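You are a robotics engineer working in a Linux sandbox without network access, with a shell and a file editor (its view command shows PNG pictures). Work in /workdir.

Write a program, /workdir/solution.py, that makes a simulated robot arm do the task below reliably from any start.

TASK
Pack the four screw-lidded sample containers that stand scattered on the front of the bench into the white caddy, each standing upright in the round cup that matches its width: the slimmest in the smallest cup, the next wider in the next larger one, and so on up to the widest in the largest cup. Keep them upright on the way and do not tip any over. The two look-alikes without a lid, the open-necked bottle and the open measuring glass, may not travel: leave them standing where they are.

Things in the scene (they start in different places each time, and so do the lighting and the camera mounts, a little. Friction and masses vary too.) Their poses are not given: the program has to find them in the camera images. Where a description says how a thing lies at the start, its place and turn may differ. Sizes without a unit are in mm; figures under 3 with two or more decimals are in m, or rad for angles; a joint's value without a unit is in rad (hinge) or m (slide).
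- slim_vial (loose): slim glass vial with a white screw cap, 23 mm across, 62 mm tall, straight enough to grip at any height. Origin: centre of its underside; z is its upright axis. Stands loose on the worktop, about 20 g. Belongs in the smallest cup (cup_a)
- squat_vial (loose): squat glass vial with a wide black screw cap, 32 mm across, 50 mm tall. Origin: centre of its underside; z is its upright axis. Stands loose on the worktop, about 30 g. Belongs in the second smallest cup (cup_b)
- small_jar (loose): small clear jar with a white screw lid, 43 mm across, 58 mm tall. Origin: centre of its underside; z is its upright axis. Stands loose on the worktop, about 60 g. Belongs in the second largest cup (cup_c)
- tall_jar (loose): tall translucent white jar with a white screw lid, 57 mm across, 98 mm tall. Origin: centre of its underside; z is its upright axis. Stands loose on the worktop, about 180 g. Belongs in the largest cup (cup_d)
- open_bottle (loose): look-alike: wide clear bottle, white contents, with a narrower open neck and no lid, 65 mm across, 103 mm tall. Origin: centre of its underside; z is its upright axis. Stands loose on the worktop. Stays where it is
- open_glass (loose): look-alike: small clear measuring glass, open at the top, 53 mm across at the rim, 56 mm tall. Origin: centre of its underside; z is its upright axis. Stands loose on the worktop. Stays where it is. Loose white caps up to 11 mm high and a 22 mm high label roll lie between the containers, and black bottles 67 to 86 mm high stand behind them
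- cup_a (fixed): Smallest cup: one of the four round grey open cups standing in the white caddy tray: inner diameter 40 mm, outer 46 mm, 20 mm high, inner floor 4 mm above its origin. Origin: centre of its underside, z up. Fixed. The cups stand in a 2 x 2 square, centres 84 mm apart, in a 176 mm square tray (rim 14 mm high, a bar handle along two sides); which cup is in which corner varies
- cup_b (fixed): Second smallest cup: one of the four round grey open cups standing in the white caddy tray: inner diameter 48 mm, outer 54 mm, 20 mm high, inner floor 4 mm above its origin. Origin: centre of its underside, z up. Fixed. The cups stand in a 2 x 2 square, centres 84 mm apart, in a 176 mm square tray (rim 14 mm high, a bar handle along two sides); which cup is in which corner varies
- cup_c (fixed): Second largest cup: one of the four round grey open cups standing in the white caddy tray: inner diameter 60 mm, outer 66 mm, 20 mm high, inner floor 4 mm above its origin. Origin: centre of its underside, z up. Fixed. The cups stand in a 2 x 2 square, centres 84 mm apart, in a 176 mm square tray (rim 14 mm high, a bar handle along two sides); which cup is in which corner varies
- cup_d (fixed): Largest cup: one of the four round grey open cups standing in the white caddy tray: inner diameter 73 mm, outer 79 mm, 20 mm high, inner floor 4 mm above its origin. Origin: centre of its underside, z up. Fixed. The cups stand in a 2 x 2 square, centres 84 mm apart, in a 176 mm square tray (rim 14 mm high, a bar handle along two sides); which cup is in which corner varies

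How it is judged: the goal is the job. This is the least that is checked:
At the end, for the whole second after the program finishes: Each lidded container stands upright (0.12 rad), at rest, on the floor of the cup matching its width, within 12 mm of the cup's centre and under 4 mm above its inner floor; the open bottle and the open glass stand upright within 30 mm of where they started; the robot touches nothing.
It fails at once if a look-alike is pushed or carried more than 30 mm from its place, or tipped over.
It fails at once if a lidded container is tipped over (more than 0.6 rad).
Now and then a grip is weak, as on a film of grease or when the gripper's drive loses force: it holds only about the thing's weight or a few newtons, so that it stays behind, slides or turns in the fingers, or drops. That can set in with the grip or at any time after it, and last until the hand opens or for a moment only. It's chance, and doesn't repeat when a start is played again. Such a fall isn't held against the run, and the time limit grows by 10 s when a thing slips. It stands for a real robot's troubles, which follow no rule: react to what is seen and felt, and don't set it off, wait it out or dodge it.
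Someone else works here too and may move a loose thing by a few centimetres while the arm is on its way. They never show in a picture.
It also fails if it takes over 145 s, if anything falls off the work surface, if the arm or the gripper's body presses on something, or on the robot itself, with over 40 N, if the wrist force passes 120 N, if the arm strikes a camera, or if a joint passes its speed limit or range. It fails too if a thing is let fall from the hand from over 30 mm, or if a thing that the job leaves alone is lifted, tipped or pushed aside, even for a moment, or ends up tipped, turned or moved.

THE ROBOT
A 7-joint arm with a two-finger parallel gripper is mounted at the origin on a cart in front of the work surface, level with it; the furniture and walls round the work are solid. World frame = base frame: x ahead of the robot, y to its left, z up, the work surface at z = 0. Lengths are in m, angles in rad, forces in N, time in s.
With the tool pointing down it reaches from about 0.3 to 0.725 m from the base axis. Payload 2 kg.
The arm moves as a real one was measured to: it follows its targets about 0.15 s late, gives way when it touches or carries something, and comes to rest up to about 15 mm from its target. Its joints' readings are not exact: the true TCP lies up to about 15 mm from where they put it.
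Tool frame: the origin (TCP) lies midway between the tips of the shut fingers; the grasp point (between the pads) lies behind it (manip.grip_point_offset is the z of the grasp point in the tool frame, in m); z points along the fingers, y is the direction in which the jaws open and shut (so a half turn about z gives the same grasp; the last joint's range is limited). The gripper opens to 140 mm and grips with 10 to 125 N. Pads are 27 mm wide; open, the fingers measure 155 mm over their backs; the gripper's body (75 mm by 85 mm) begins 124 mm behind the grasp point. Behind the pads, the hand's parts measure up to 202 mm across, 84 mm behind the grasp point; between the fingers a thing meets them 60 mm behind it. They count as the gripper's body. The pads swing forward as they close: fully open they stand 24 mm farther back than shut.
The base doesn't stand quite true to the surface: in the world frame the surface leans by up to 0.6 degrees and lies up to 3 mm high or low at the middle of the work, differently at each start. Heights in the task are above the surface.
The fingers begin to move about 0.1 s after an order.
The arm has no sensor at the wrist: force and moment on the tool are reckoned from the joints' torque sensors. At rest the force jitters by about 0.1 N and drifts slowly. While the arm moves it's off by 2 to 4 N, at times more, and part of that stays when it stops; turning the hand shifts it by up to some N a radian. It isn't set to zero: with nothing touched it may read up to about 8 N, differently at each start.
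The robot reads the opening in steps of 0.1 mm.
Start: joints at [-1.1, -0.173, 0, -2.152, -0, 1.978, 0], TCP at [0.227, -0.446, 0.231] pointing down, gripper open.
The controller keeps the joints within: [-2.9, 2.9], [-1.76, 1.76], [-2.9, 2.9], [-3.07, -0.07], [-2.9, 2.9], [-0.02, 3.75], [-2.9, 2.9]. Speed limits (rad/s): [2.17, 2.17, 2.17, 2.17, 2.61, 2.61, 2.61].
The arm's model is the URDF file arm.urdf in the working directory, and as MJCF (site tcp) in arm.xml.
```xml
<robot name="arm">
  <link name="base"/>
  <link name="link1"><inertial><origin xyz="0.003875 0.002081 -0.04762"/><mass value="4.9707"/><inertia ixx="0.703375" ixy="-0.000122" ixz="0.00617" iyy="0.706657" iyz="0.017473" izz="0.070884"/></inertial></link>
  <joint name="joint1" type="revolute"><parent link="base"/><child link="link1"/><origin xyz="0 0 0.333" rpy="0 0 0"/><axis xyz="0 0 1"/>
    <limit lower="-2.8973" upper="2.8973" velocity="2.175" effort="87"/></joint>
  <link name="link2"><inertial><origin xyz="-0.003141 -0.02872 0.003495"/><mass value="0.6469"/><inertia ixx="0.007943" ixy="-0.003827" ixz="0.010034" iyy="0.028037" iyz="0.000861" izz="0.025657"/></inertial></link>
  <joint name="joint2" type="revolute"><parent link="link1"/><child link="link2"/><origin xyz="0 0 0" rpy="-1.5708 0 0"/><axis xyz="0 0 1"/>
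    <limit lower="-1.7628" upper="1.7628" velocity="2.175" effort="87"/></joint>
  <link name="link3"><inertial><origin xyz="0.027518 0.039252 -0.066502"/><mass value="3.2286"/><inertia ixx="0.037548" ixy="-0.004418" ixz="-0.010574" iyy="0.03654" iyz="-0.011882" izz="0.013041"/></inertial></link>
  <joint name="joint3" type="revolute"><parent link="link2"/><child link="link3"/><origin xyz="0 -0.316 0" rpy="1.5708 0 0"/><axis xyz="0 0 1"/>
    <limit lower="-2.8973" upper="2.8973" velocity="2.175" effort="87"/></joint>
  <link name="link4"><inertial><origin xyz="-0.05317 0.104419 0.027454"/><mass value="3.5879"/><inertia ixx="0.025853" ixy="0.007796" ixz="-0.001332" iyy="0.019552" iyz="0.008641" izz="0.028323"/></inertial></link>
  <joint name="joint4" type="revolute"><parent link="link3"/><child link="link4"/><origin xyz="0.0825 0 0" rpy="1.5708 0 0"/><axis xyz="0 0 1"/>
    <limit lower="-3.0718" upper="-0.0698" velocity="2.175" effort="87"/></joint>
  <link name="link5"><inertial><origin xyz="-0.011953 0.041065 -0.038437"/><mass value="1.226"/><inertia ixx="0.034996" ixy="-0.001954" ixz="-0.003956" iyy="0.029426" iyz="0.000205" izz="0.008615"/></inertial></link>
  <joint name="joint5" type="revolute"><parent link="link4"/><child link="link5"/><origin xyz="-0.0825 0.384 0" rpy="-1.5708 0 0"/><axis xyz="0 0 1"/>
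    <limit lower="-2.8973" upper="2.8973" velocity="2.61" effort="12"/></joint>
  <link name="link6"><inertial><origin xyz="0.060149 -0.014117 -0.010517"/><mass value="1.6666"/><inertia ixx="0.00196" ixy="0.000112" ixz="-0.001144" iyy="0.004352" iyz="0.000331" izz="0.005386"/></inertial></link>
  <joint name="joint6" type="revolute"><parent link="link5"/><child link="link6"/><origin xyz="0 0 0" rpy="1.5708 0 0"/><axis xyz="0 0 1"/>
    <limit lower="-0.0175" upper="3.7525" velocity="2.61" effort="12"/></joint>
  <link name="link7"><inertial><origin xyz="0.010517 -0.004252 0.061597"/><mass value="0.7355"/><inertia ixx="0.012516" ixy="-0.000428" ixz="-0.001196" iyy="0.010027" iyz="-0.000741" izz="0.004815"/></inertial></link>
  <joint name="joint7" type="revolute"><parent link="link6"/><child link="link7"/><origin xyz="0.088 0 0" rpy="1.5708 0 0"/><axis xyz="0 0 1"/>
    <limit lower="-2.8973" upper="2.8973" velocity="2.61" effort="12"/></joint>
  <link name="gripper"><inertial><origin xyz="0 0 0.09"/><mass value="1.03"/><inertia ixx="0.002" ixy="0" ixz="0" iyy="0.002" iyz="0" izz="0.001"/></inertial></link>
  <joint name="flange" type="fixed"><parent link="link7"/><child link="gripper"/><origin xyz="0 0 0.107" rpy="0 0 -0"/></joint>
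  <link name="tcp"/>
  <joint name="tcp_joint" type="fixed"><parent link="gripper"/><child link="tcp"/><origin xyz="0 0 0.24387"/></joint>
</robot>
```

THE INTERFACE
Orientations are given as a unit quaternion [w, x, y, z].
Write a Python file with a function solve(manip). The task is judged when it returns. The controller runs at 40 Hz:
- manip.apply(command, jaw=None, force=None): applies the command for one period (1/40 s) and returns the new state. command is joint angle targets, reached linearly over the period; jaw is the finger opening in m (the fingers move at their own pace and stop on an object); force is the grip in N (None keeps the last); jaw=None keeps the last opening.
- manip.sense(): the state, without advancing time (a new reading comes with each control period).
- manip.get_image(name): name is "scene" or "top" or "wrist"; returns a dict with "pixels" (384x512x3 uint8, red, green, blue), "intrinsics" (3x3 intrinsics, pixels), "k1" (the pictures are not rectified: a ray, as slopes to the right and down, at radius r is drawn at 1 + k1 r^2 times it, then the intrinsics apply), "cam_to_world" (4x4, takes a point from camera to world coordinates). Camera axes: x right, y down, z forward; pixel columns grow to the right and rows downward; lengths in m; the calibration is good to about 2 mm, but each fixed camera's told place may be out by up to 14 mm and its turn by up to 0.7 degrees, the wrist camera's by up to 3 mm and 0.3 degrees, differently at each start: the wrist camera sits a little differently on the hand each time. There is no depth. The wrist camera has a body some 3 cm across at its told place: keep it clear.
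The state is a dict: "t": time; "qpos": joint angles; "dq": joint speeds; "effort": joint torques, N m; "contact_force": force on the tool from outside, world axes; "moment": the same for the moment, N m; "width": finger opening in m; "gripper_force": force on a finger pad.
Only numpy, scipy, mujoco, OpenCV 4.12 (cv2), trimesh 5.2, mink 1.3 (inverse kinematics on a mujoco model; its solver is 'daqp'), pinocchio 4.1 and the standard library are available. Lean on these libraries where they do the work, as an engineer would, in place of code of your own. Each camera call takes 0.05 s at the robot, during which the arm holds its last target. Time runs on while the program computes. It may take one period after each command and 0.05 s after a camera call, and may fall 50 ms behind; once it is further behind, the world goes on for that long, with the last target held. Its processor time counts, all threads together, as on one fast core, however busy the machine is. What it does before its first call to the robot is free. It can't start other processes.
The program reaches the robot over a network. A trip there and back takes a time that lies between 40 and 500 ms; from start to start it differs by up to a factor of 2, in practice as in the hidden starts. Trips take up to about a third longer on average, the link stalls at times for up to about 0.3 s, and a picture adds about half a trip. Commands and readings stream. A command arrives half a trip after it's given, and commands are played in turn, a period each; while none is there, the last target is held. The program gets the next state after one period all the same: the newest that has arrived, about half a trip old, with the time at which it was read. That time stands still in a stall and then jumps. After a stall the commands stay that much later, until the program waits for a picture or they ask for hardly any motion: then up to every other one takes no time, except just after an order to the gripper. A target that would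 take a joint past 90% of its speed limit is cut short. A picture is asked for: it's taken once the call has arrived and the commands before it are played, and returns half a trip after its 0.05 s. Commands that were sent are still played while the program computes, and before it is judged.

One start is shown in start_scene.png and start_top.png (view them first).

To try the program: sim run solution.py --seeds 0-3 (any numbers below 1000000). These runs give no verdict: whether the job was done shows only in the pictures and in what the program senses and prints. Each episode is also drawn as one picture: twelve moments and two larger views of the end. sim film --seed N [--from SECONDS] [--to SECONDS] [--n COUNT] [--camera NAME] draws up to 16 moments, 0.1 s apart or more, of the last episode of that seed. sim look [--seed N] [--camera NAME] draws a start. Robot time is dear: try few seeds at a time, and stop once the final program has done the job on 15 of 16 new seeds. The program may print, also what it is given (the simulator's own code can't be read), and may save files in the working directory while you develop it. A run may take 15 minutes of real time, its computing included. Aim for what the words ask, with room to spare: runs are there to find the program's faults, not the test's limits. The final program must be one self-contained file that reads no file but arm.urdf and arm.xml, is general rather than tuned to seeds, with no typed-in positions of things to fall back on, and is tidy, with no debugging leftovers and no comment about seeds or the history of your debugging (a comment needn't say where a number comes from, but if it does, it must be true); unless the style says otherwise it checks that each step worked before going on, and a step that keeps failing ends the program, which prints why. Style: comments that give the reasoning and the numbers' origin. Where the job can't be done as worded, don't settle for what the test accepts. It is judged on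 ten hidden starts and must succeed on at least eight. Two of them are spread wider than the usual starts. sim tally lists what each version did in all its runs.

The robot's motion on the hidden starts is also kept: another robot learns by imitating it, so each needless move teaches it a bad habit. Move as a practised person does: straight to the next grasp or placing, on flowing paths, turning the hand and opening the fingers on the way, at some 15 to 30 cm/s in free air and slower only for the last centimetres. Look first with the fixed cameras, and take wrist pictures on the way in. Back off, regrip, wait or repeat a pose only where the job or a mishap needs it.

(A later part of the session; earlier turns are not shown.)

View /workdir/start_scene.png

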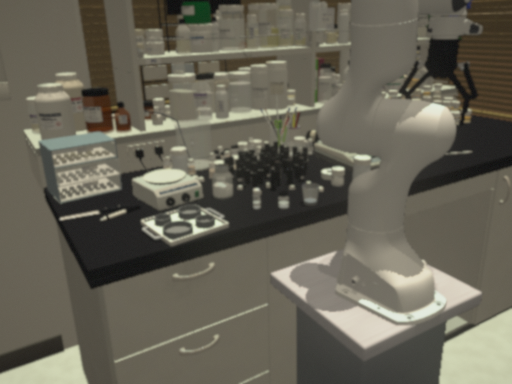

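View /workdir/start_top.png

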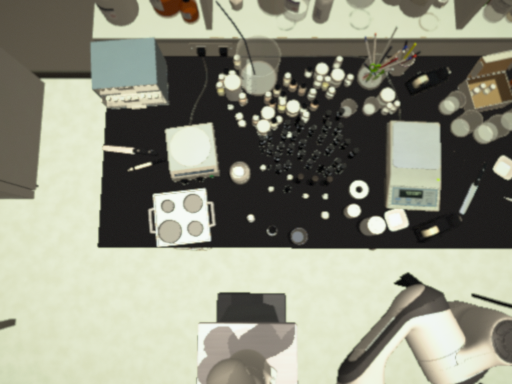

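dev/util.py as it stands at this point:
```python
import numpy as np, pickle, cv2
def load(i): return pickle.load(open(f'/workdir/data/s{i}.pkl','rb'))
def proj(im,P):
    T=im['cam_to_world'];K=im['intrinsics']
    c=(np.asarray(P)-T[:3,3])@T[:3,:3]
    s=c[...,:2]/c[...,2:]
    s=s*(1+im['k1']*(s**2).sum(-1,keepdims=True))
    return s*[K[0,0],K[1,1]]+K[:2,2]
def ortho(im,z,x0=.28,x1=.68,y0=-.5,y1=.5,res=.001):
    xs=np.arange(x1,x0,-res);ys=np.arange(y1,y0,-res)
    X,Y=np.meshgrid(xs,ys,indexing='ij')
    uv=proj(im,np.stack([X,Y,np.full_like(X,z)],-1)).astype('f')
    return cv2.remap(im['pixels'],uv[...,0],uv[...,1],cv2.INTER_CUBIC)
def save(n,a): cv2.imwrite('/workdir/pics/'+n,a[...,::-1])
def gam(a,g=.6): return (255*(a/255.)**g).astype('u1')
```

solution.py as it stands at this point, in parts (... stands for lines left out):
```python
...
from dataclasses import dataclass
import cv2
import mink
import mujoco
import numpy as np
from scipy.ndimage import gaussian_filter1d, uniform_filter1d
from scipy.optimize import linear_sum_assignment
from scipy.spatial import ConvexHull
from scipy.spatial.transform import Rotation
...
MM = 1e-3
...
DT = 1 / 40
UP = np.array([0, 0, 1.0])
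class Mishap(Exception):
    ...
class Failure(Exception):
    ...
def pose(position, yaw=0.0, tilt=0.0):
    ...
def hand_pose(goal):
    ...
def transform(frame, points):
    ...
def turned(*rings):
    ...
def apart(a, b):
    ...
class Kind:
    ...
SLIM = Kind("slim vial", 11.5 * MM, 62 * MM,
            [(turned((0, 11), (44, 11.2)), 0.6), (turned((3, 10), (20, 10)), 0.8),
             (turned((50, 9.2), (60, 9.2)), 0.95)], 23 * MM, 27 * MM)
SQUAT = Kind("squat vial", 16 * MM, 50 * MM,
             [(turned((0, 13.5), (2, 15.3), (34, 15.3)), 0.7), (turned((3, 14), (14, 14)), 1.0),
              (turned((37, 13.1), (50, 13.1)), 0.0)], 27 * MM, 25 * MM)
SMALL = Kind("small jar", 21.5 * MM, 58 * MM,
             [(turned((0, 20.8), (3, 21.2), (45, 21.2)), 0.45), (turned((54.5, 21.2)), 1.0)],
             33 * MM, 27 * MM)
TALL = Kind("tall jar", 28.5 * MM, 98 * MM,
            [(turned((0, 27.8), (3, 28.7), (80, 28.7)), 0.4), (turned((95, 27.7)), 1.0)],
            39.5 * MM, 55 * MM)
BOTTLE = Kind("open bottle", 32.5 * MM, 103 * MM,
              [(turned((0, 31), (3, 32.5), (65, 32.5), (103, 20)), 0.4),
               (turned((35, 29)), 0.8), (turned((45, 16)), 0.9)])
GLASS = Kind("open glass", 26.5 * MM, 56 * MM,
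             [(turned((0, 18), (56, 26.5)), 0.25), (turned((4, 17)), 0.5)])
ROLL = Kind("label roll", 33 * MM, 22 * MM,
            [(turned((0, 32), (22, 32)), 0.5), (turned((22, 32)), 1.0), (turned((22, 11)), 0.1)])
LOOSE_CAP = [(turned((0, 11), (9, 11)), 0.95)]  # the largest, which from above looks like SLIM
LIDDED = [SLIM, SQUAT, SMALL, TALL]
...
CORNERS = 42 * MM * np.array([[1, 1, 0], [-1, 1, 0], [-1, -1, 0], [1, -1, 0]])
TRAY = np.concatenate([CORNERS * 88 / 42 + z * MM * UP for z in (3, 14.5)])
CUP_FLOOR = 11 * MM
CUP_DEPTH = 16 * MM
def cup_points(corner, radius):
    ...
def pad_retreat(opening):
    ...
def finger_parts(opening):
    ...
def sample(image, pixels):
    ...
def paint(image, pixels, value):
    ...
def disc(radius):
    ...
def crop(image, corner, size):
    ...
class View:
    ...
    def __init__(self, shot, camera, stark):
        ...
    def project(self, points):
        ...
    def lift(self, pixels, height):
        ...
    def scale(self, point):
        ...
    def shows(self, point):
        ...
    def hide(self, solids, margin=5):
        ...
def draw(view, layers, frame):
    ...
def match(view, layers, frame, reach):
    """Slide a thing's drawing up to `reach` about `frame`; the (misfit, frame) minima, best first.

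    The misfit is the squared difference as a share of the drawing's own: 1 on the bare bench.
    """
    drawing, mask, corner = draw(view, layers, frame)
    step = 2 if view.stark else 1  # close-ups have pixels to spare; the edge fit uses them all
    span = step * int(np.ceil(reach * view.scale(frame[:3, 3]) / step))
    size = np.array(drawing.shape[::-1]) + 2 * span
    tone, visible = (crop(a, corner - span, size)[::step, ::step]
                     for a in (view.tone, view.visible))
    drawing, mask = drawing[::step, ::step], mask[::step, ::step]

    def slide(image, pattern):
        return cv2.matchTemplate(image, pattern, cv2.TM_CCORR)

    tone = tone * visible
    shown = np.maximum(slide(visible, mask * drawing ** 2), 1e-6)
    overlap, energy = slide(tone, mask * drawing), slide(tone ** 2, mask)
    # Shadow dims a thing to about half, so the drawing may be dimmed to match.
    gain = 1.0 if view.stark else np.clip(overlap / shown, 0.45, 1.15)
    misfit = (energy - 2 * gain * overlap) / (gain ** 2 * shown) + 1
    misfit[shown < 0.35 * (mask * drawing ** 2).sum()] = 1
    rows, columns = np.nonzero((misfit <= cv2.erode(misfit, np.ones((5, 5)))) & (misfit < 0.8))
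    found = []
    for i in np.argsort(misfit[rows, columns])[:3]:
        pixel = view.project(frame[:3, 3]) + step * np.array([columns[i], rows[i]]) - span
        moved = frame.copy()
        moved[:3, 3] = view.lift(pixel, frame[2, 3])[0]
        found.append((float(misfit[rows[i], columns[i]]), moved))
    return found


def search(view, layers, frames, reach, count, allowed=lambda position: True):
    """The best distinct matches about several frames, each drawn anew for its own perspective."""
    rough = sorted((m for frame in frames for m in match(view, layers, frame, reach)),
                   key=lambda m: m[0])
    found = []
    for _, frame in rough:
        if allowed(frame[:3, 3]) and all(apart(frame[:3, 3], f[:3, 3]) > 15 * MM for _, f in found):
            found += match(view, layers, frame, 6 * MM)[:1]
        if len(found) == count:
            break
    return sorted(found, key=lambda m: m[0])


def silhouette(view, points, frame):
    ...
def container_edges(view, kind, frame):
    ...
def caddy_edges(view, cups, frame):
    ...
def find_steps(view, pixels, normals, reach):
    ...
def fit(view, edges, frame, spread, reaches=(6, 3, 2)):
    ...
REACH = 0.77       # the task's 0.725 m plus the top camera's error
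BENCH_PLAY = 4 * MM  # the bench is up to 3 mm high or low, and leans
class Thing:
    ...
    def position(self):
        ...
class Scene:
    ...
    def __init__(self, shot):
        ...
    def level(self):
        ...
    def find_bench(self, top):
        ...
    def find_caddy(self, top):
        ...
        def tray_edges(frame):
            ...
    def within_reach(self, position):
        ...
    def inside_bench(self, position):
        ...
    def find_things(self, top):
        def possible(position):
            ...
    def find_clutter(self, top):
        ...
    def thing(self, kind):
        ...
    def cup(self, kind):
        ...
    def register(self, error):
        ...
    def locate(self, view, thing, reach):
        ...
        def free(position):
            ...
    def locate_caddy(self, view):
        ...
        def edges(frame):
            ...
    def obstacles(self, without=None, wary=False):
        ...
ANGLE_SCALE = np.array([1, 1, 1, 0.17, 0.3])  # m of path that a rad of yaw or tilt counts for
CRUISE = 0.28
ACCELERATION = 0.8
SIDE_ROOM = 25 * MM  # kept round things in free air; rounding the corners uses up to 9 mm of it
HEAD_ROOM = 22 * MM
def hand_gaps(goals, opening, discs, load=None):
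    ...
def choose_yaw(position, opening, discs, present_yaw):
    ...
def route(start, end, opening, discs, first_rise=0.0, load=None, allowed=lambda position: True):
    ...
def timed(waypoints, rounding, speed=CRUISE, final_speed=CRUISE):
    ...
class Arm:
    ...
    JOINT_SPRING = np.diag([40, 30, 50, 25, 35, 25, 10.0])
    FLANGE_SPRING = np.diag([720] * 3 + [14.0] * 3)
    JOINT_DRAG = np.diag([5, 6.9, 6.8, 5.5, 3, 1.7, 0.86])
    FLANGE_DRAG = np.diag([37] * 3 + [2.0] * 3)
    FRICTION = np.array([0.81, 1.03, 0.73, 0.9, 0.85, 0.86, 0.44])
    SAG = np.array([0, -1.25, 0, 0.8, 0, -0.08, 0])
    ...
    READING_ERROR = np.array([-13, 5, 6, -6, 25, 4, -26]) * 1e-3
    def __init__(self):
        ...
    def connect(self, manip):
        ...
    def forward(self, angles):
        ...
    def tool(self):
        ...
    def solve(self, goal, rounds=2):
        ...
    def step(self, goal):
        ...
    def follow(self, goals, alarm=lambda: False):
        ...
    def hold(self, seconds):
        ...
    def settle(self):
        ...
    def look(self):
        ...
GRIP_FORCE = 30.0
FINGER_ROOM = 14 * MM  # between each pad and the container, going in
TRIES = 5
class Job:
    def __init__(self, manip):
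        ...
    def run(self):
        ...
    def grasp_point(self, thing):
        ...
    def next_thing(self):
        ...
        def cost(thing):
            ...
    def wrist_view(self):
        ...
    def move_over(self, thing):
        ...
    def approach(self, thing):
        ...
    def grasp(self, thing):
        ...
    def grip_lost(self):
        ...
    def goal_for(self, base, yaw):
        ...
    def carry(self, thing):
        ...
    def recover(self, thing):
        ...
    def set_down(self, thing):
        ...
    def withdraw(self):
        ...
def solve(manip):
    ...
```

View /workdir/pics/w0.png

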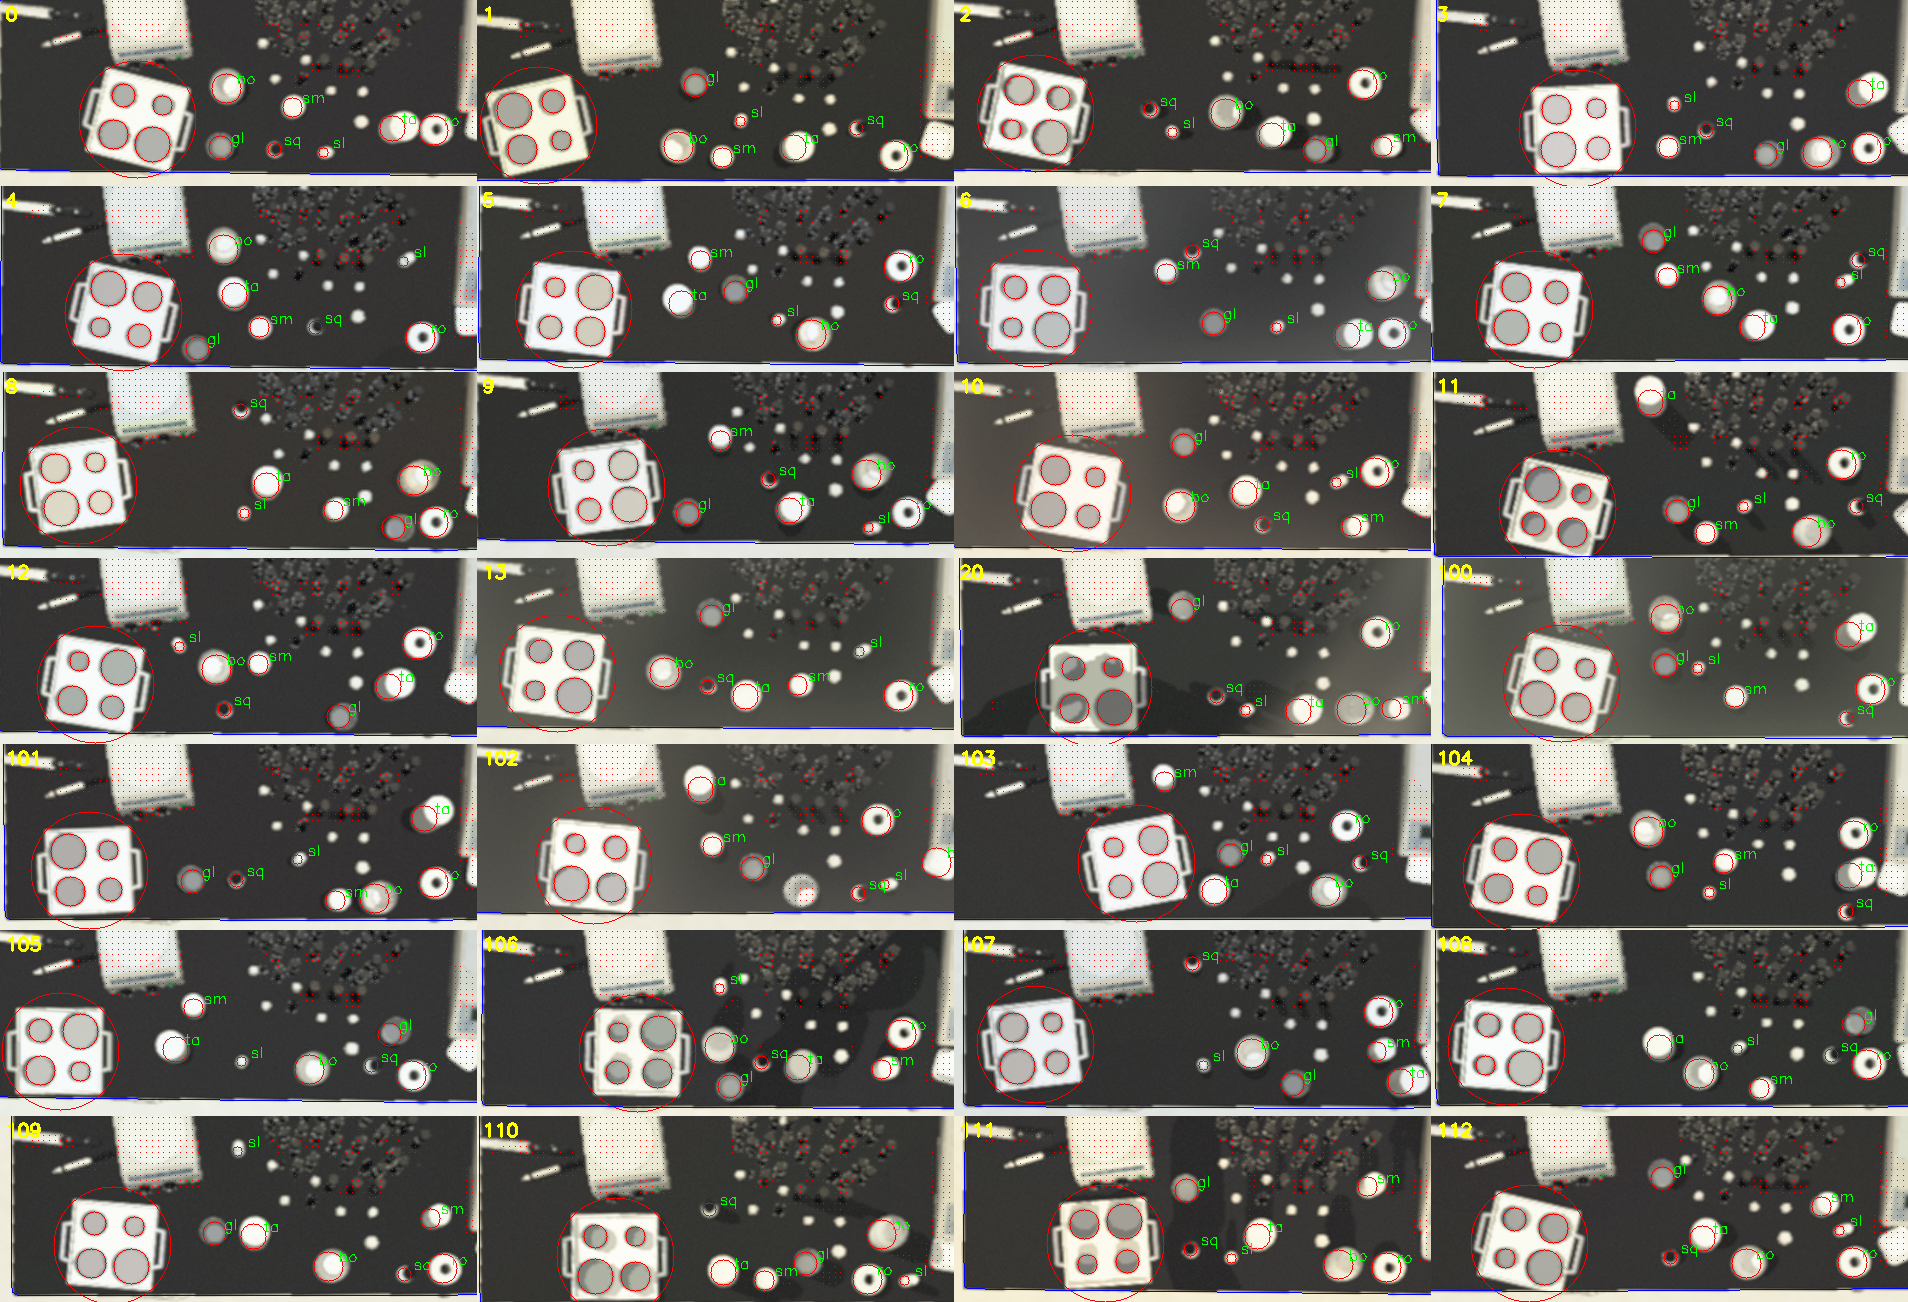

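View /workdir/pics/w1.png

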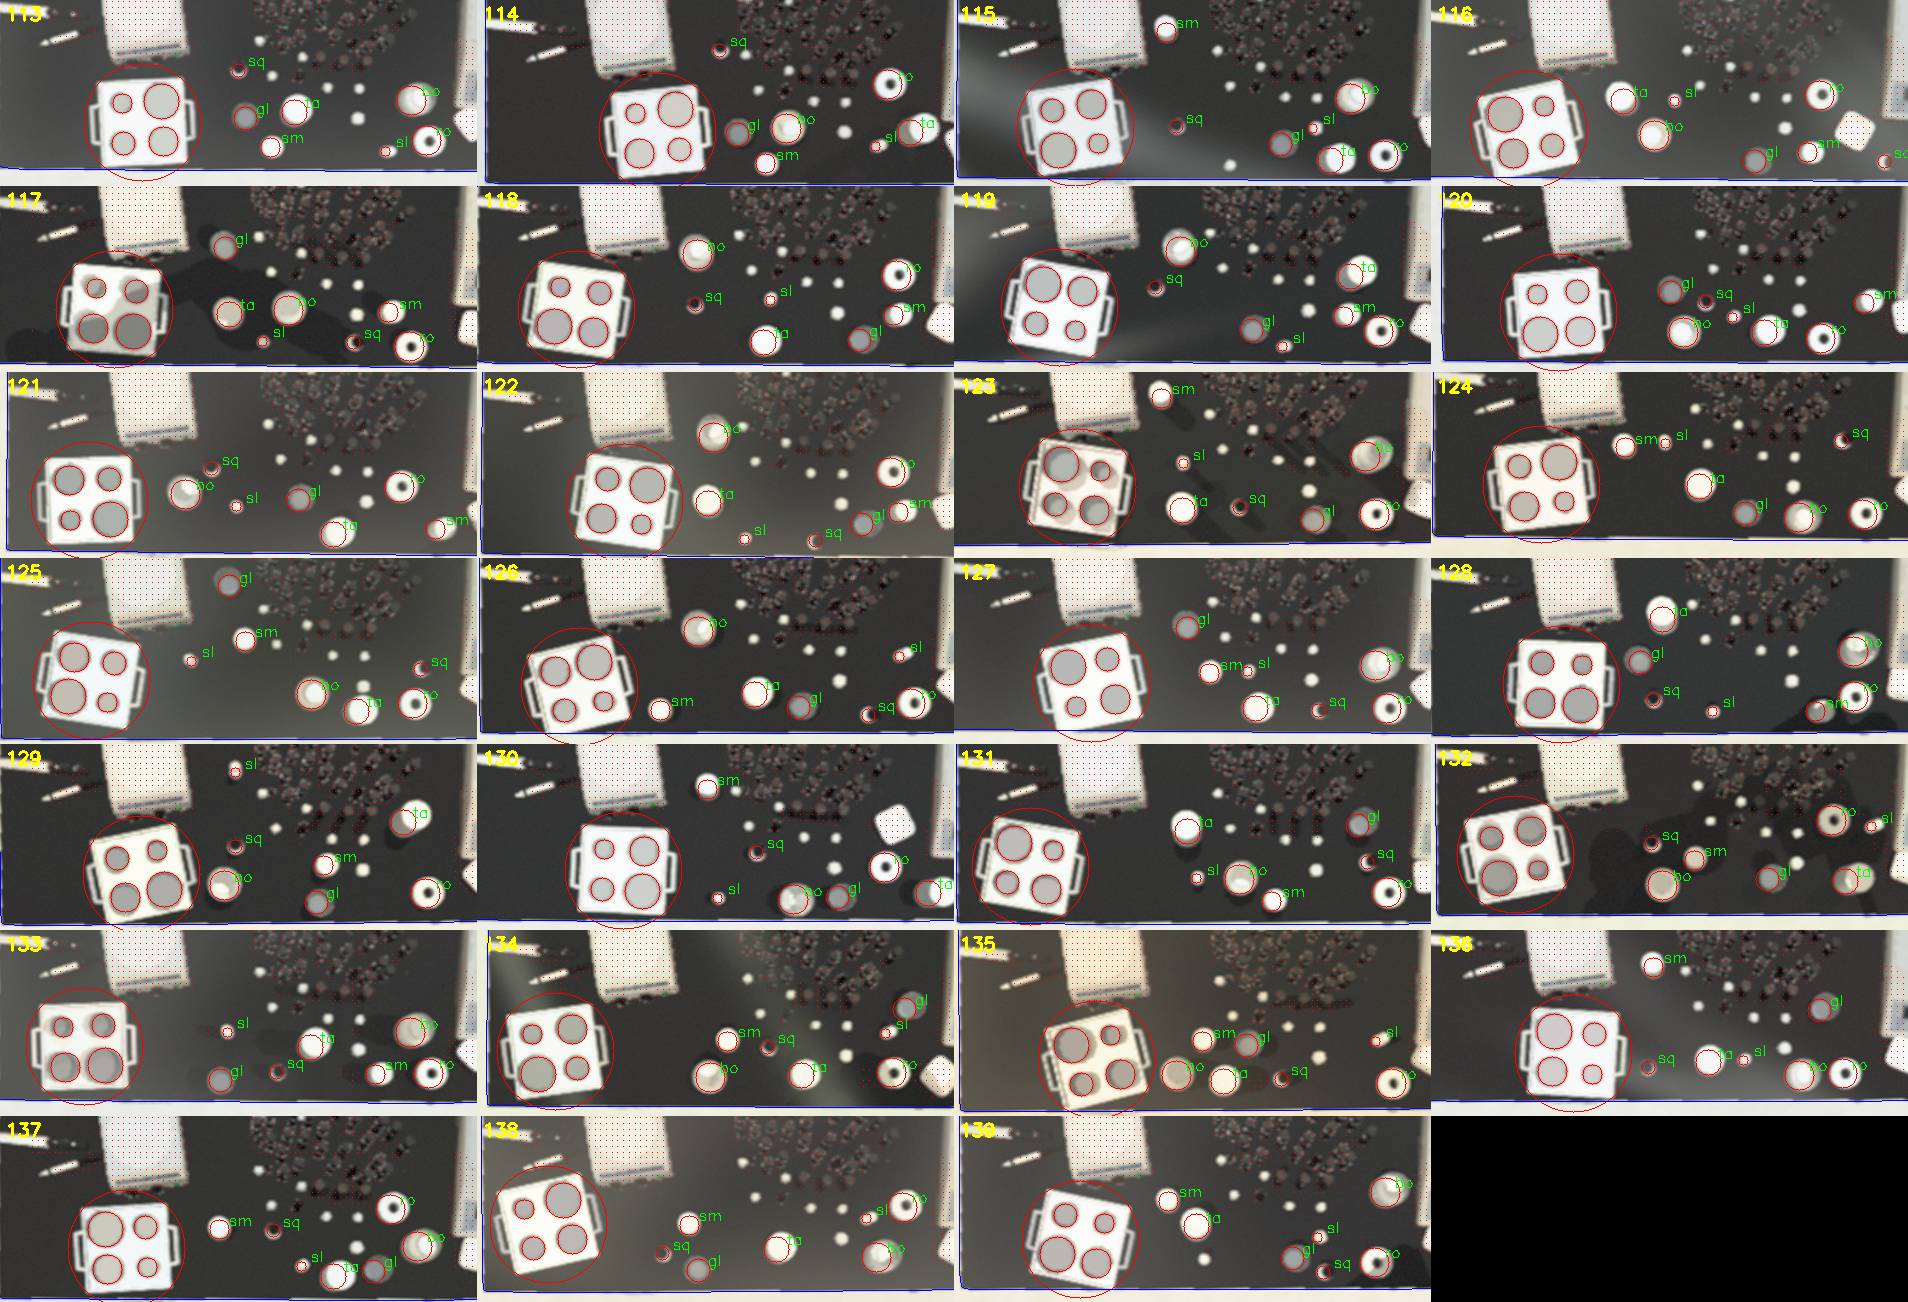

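```bash
cd /workdir; python - <<'EOF'
s=open('solution.py').read()
a=s.index("    rows, columns = np.nonzero((misfit");b=s.index("def search(")
s=s[:a]+'''    rows, columns = np.nonzero((misfit <= cv2.erode(misfit, np.ones((5, 5)))) & (misfit < 0.8))
    padded, found = np.pad(misfit, 1, "reflect"), []
    for i in np.argsort(misfit[rows, columns])[:3]:
        # A parabola through the minimum's neighbours gives the fraction of a pixel.
        near = padded[rows[i]:rows[i] + 3, columns[i]:columns[i] + 3]
        fraction = [(a - c) / (2 * (a - 2 * b + c) + 1e-6) for a, b, c in (near[1], near[:, 1])]
        shift = step * (np.array([columns[i], rows[i]]) + fraction) - span
        moved = frame.copy()
        moved[:3, 3] = view.lift(view.project(frame[:3, 3]) + shift, frame[2, 3])[0]
        found.append((float(near[1, 1]), moved))
    return found


'''+s[b:]
open('solution.py','w').write(s)
EOF
cd dev; python t4.py | awk '{$3="";print}' | sed 's/caddy.*//' > /tmp/a; cat /tmp/a | grep -E '^(102|115|139|128|111|20|117|3|124|119) '; sed 's/.*marg \[//; s/\]//' /tmp/a | awk '{print $1}' | sort -n | head -12 | xargs;  sed 's/.*marg \[//; s/\]//' /tmp/a | awk '{print $4}' | sort -n | head -12 | xargs
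cat > t5.py <<'EOF'
import sys;sys.path.insert(0,'/workdir')
from util import *
import solution as S
for i in list(range(14))+list(range(100,140)):
    d=load(i);sc=S.Scene(d['top']);t=sc.thing(S.SLIM);o=[]
    for stark in (False,True):
      v=S.View(d['scene'],d['scene']['cam_to_world'],stark)
      o.append([round(min([m for m,_ in S.search(v,S.SLIM.layers,[f],.025,2)]+[1]),2) for f in [t.frame]+t.rivals[:1]])
    print(i,o,[(f[:2,3]*1e3).round().tolist() for f in [t.frame]+t.rivals[:1]])
EOF
python t5.py
```

```text
3 0.47  mis [0.026 0.086 0.008 0.004 0.064 0.023 0.021] marg [0.059 0.342 0.167 0.099] 
20 0.26  mis [0.032 0.135 0.022 0.017 0.087 0.106 0.022] marg [0.116 0.398 0.498 0.035] 
102 0.24  mis [0.019 0.027 0.009 0.026 0.118 0.017 0.017] marg [0.048 0.464 0.16 0.07 ] 
111 0.36  mis [0.052 0.118 0.038 0.028 0.043 0.08 0.017] marg [0.047 0.369 0.412 0.053] 
115 0.28  mis [0.115 0.075 0.027 0.024 0.014 0.015 0.031] marg [0.003 0.469 0.302 0.089] 
117 0.39  mis [0.037 0.07 0.004 0.019 0.035 0.049 0.024] marg [0.033 0.451 0.216 0.036] 
119 0.29  mis [0.038 0.101 0.002 0.011 0.03 0.015 0.026] marg [0.057 0.335 0.226 0.106] 
124 0.26  mis [0.018 0.017 0.018 0.005 0.043 0.01 0.027] marg [0.066 0.532 0.195 0.046] 
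128 0.28  mis [0.078 0.116 0.098 0.012 0.139 0.033 0.02 ] marg [0.02 0.39 0.161 0.083] 
139 0.27  mis [0.017 0.049 0.025 0.004 0.039 0.017 0.091] marg [0.067 0.323 0.229 0.061] 
0.003 0.011 0.015 0.02 0.033 0.038 0.042 0.043 0.045 0.045 0.047 0.048
0.031 0.035 0.036 0.036 0.037 0.038 0.038 0.044 0.044 0.044 0.045 0.046
0 [[0.13, 0.29], [0.19, 0.28]] [[440.0, -180.0], [503.0, -253.0]]
1 [[0.24, 0.37], [0.32, 0.38]] [[506.0, -53.0], [488.0, -234.0]]
2 [[0.02, 0.49], [0.05, 0.6]] [[482.0, 41.0], [452.0, -588.0]]
3 [[0.18, 0.32], [0.33, 0.25]] [[539.0, -10.0], [498.0, -264.0]]
4 [[0.02, 1], [0.05, 0.54]] [[602.0, -346.0], [485.0, -246.0]]
5 [[0.04, 0.45], [0.1, 0.55]] [[477.0, -131.0], [439.0, -588.0]]
6 [[0.07, 0.51], [0.13, 0.41]] [[464.0, -176.0], [448.0, -603.0]]
7 [[0.07, 0.47], [0.1, 0.58]] [[558.0, -361.0], [451.0, -593.0]]
8 [[0.29, 0.43], [0.41, 0.51]] [[463.0, -12.0], [443.0, -603.0]]
9 [[0.25, 0.57], [0.36, 0.57]] [[432.0, -323.0], [457.0, -590.0]]
10 [[0.03, 0.04], [0.14, 0.21]] [[527.0, -303.0], [496.0, -247.0]]
11 [[0.16, 1], [0.21, 0.52]] [[476.0, -155.0], [481.0, -252.0]]
12 [[0.08, 0.44], [0.17, 0.39]] [[573.0, 122.0], [441.0, -582.0]]
13 [[0.04, 0.31], [0.07, 0.3]] [[562.0, -303.0], [510.0, -245.0]]
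100 [[0.05, 0.45], [0.18, 0.53]] [[526.0, -60.0], [441.0, -615.0]]
101 [[0.04, 0.41], [0.1, 0.38]] [[515.0, -126.0], [447.0, -598.0]]
102 [[0.38, 0.34], [0.54, 0.49]] [[465.0, -357.0], [512.0, -245.0]]
103 [[0.14, 0.5], [0.21, 0.46]] [[517.0, -156.0], [448.0, -564.0]]
104 [[0.18, 1], [0.36, 0.59]] [[447.0, -83.0], [485.0, -246.0]]
105 [[0.09, 0.45], [0.17, 0.54]] [[482.0, -7.0], [454.0, -572.0]]
106 [[0.02, 1], [0.14, 0.6]] [[636.0, -12.0], [493.0, -259.0]]
107 [[0.04, 0.46], [0.11, 0.54]] [[475.0, -23.0], [444.0, -606.0]]
108 [[0.26, 0.39], [0.39, 0.3]] [[511.0, -144.0], [498.0, -263.0]]
109 [[0.27, 0.47], [0.32, 0.52]] [[685.0, -0.0], [441.0, -620.0]]
110 [[0.47, 0.37], [0.64, 0.31]] [[414.0, -399.0], [473.0, -254.0]]
111 [[0.24, 1], [0.28, 0.58]] [[462.0, -80.0], [496.0, -266.0]]
112 [[0.04, 0.43], [0.08, 0.4]] [[519.0, -359.0], [450.0, -578.0]]
113 [[0.23, 0.52], [0.42, 0.61]] [[442.0, -309.0], [510.0, -246.0]]
114 [[0.18, 0.55], [0.32, 0.55]] [[453.0, -336.0], [428.0, -608.0]]
115 [[0.06, 0.36], [0.09, 0.32]] [[413.0, -78.0], [489.0, -254.0]]
116 [[0.43, 0.39], [0.43, 0.42]] [[546.0, -11.0], [489.0, -238.0]]
117 [[0.67, 0.28], [0.7, 0.42]] [[488.0, -244.0], [433.0, -52.0]]
118 [[0.14, 0.76], [0.32, 0.56]] [[521.0, -114.0], [491.0, -251.0]]
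119 [[0.11, 0.13], [0.16, 0.2]] [[423.0, -190.0], [496.0, -239.0]]
120 [[0.1, 0.49], [0.14, 0.53]] [[484.0, -133.0], [445.0, -609.0]]
121 [[0.02, 0.47], [0.07, 0.55]] [[476.0, 4.0], [431.0, -603.0]]
122 [[0.45, 0.03], [0.36, 0.08]] [[428.0, -600.0], [410.0, -62.0]]
123 [[0.1, 0.61], [0.38, 0.62]] [[566.0, 19.0], [508.0, -240.0]]
124 [[0.06, 0.45], [0.19, 0.52]] [[609.0, 8.0], [517.0, -255.0]]
125 [[0.11, 0.45], [0.17, 0.44]] [[543.0, 98.0], [436.0, -600.0]]
126 [[0.04, 0.39], [0.07, 0.39]] [[554.0, -386.0], [501.0, -255.0]]
127 [[0.02, 0.36], [0.05, 0.4]] [[519.0, -117.0], [502.0, -245.0]]
128 [[0.08, 0.55], [0.13, 0.62]] [[436.0, -91.0], [500.0, -252.0]]
129 [[0.34, 0.47], [0.3, 0.53]] [[700.0, 6.0], [444.0, -602.0]]
130 [[0.14, 0.37], [0.18, 0.35]] [[436.0, -7.0], [498.0, -245.0]]
131 [[0.03, 0.46], [0.07, 0.55]] [[478.0, -11.0], [442.0, -595.0]]
132 [[0.12, 0.54], [0.18, 0.53]] [[584.0, -422.0], [456.0, -604.0]]
133 [[0.06, 1], [0.22, 0.64]] [[544.0, 23.0], [506.0, -247.0]]
134 [[0.13, 0.39], [0.28, 0.39]] [[543.0, -358.0], [495.0, -269.0]]
135 [[0.04, 0.78], [0.19, 0.65]] [[528.0, -388.0], [490.0, -260.0]]
136 [[0.1, 0.48], [0.23, 0.5]] [[487.0, -156.0], [459.0, -578.0]]
137 [[0.1, 0.4], [0.13, 0.49]] [[445.0, -132.0], [482.0, -243.0]]
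138 [[0.1, 0.48], [0.19, 0.57]] [[542.0, -317.0], [450.0, -600.0]]
139 [[0.07, 0.33], [0.15, 0.34]] [[459.0, -25.0], [505.0, -263.0]]
```

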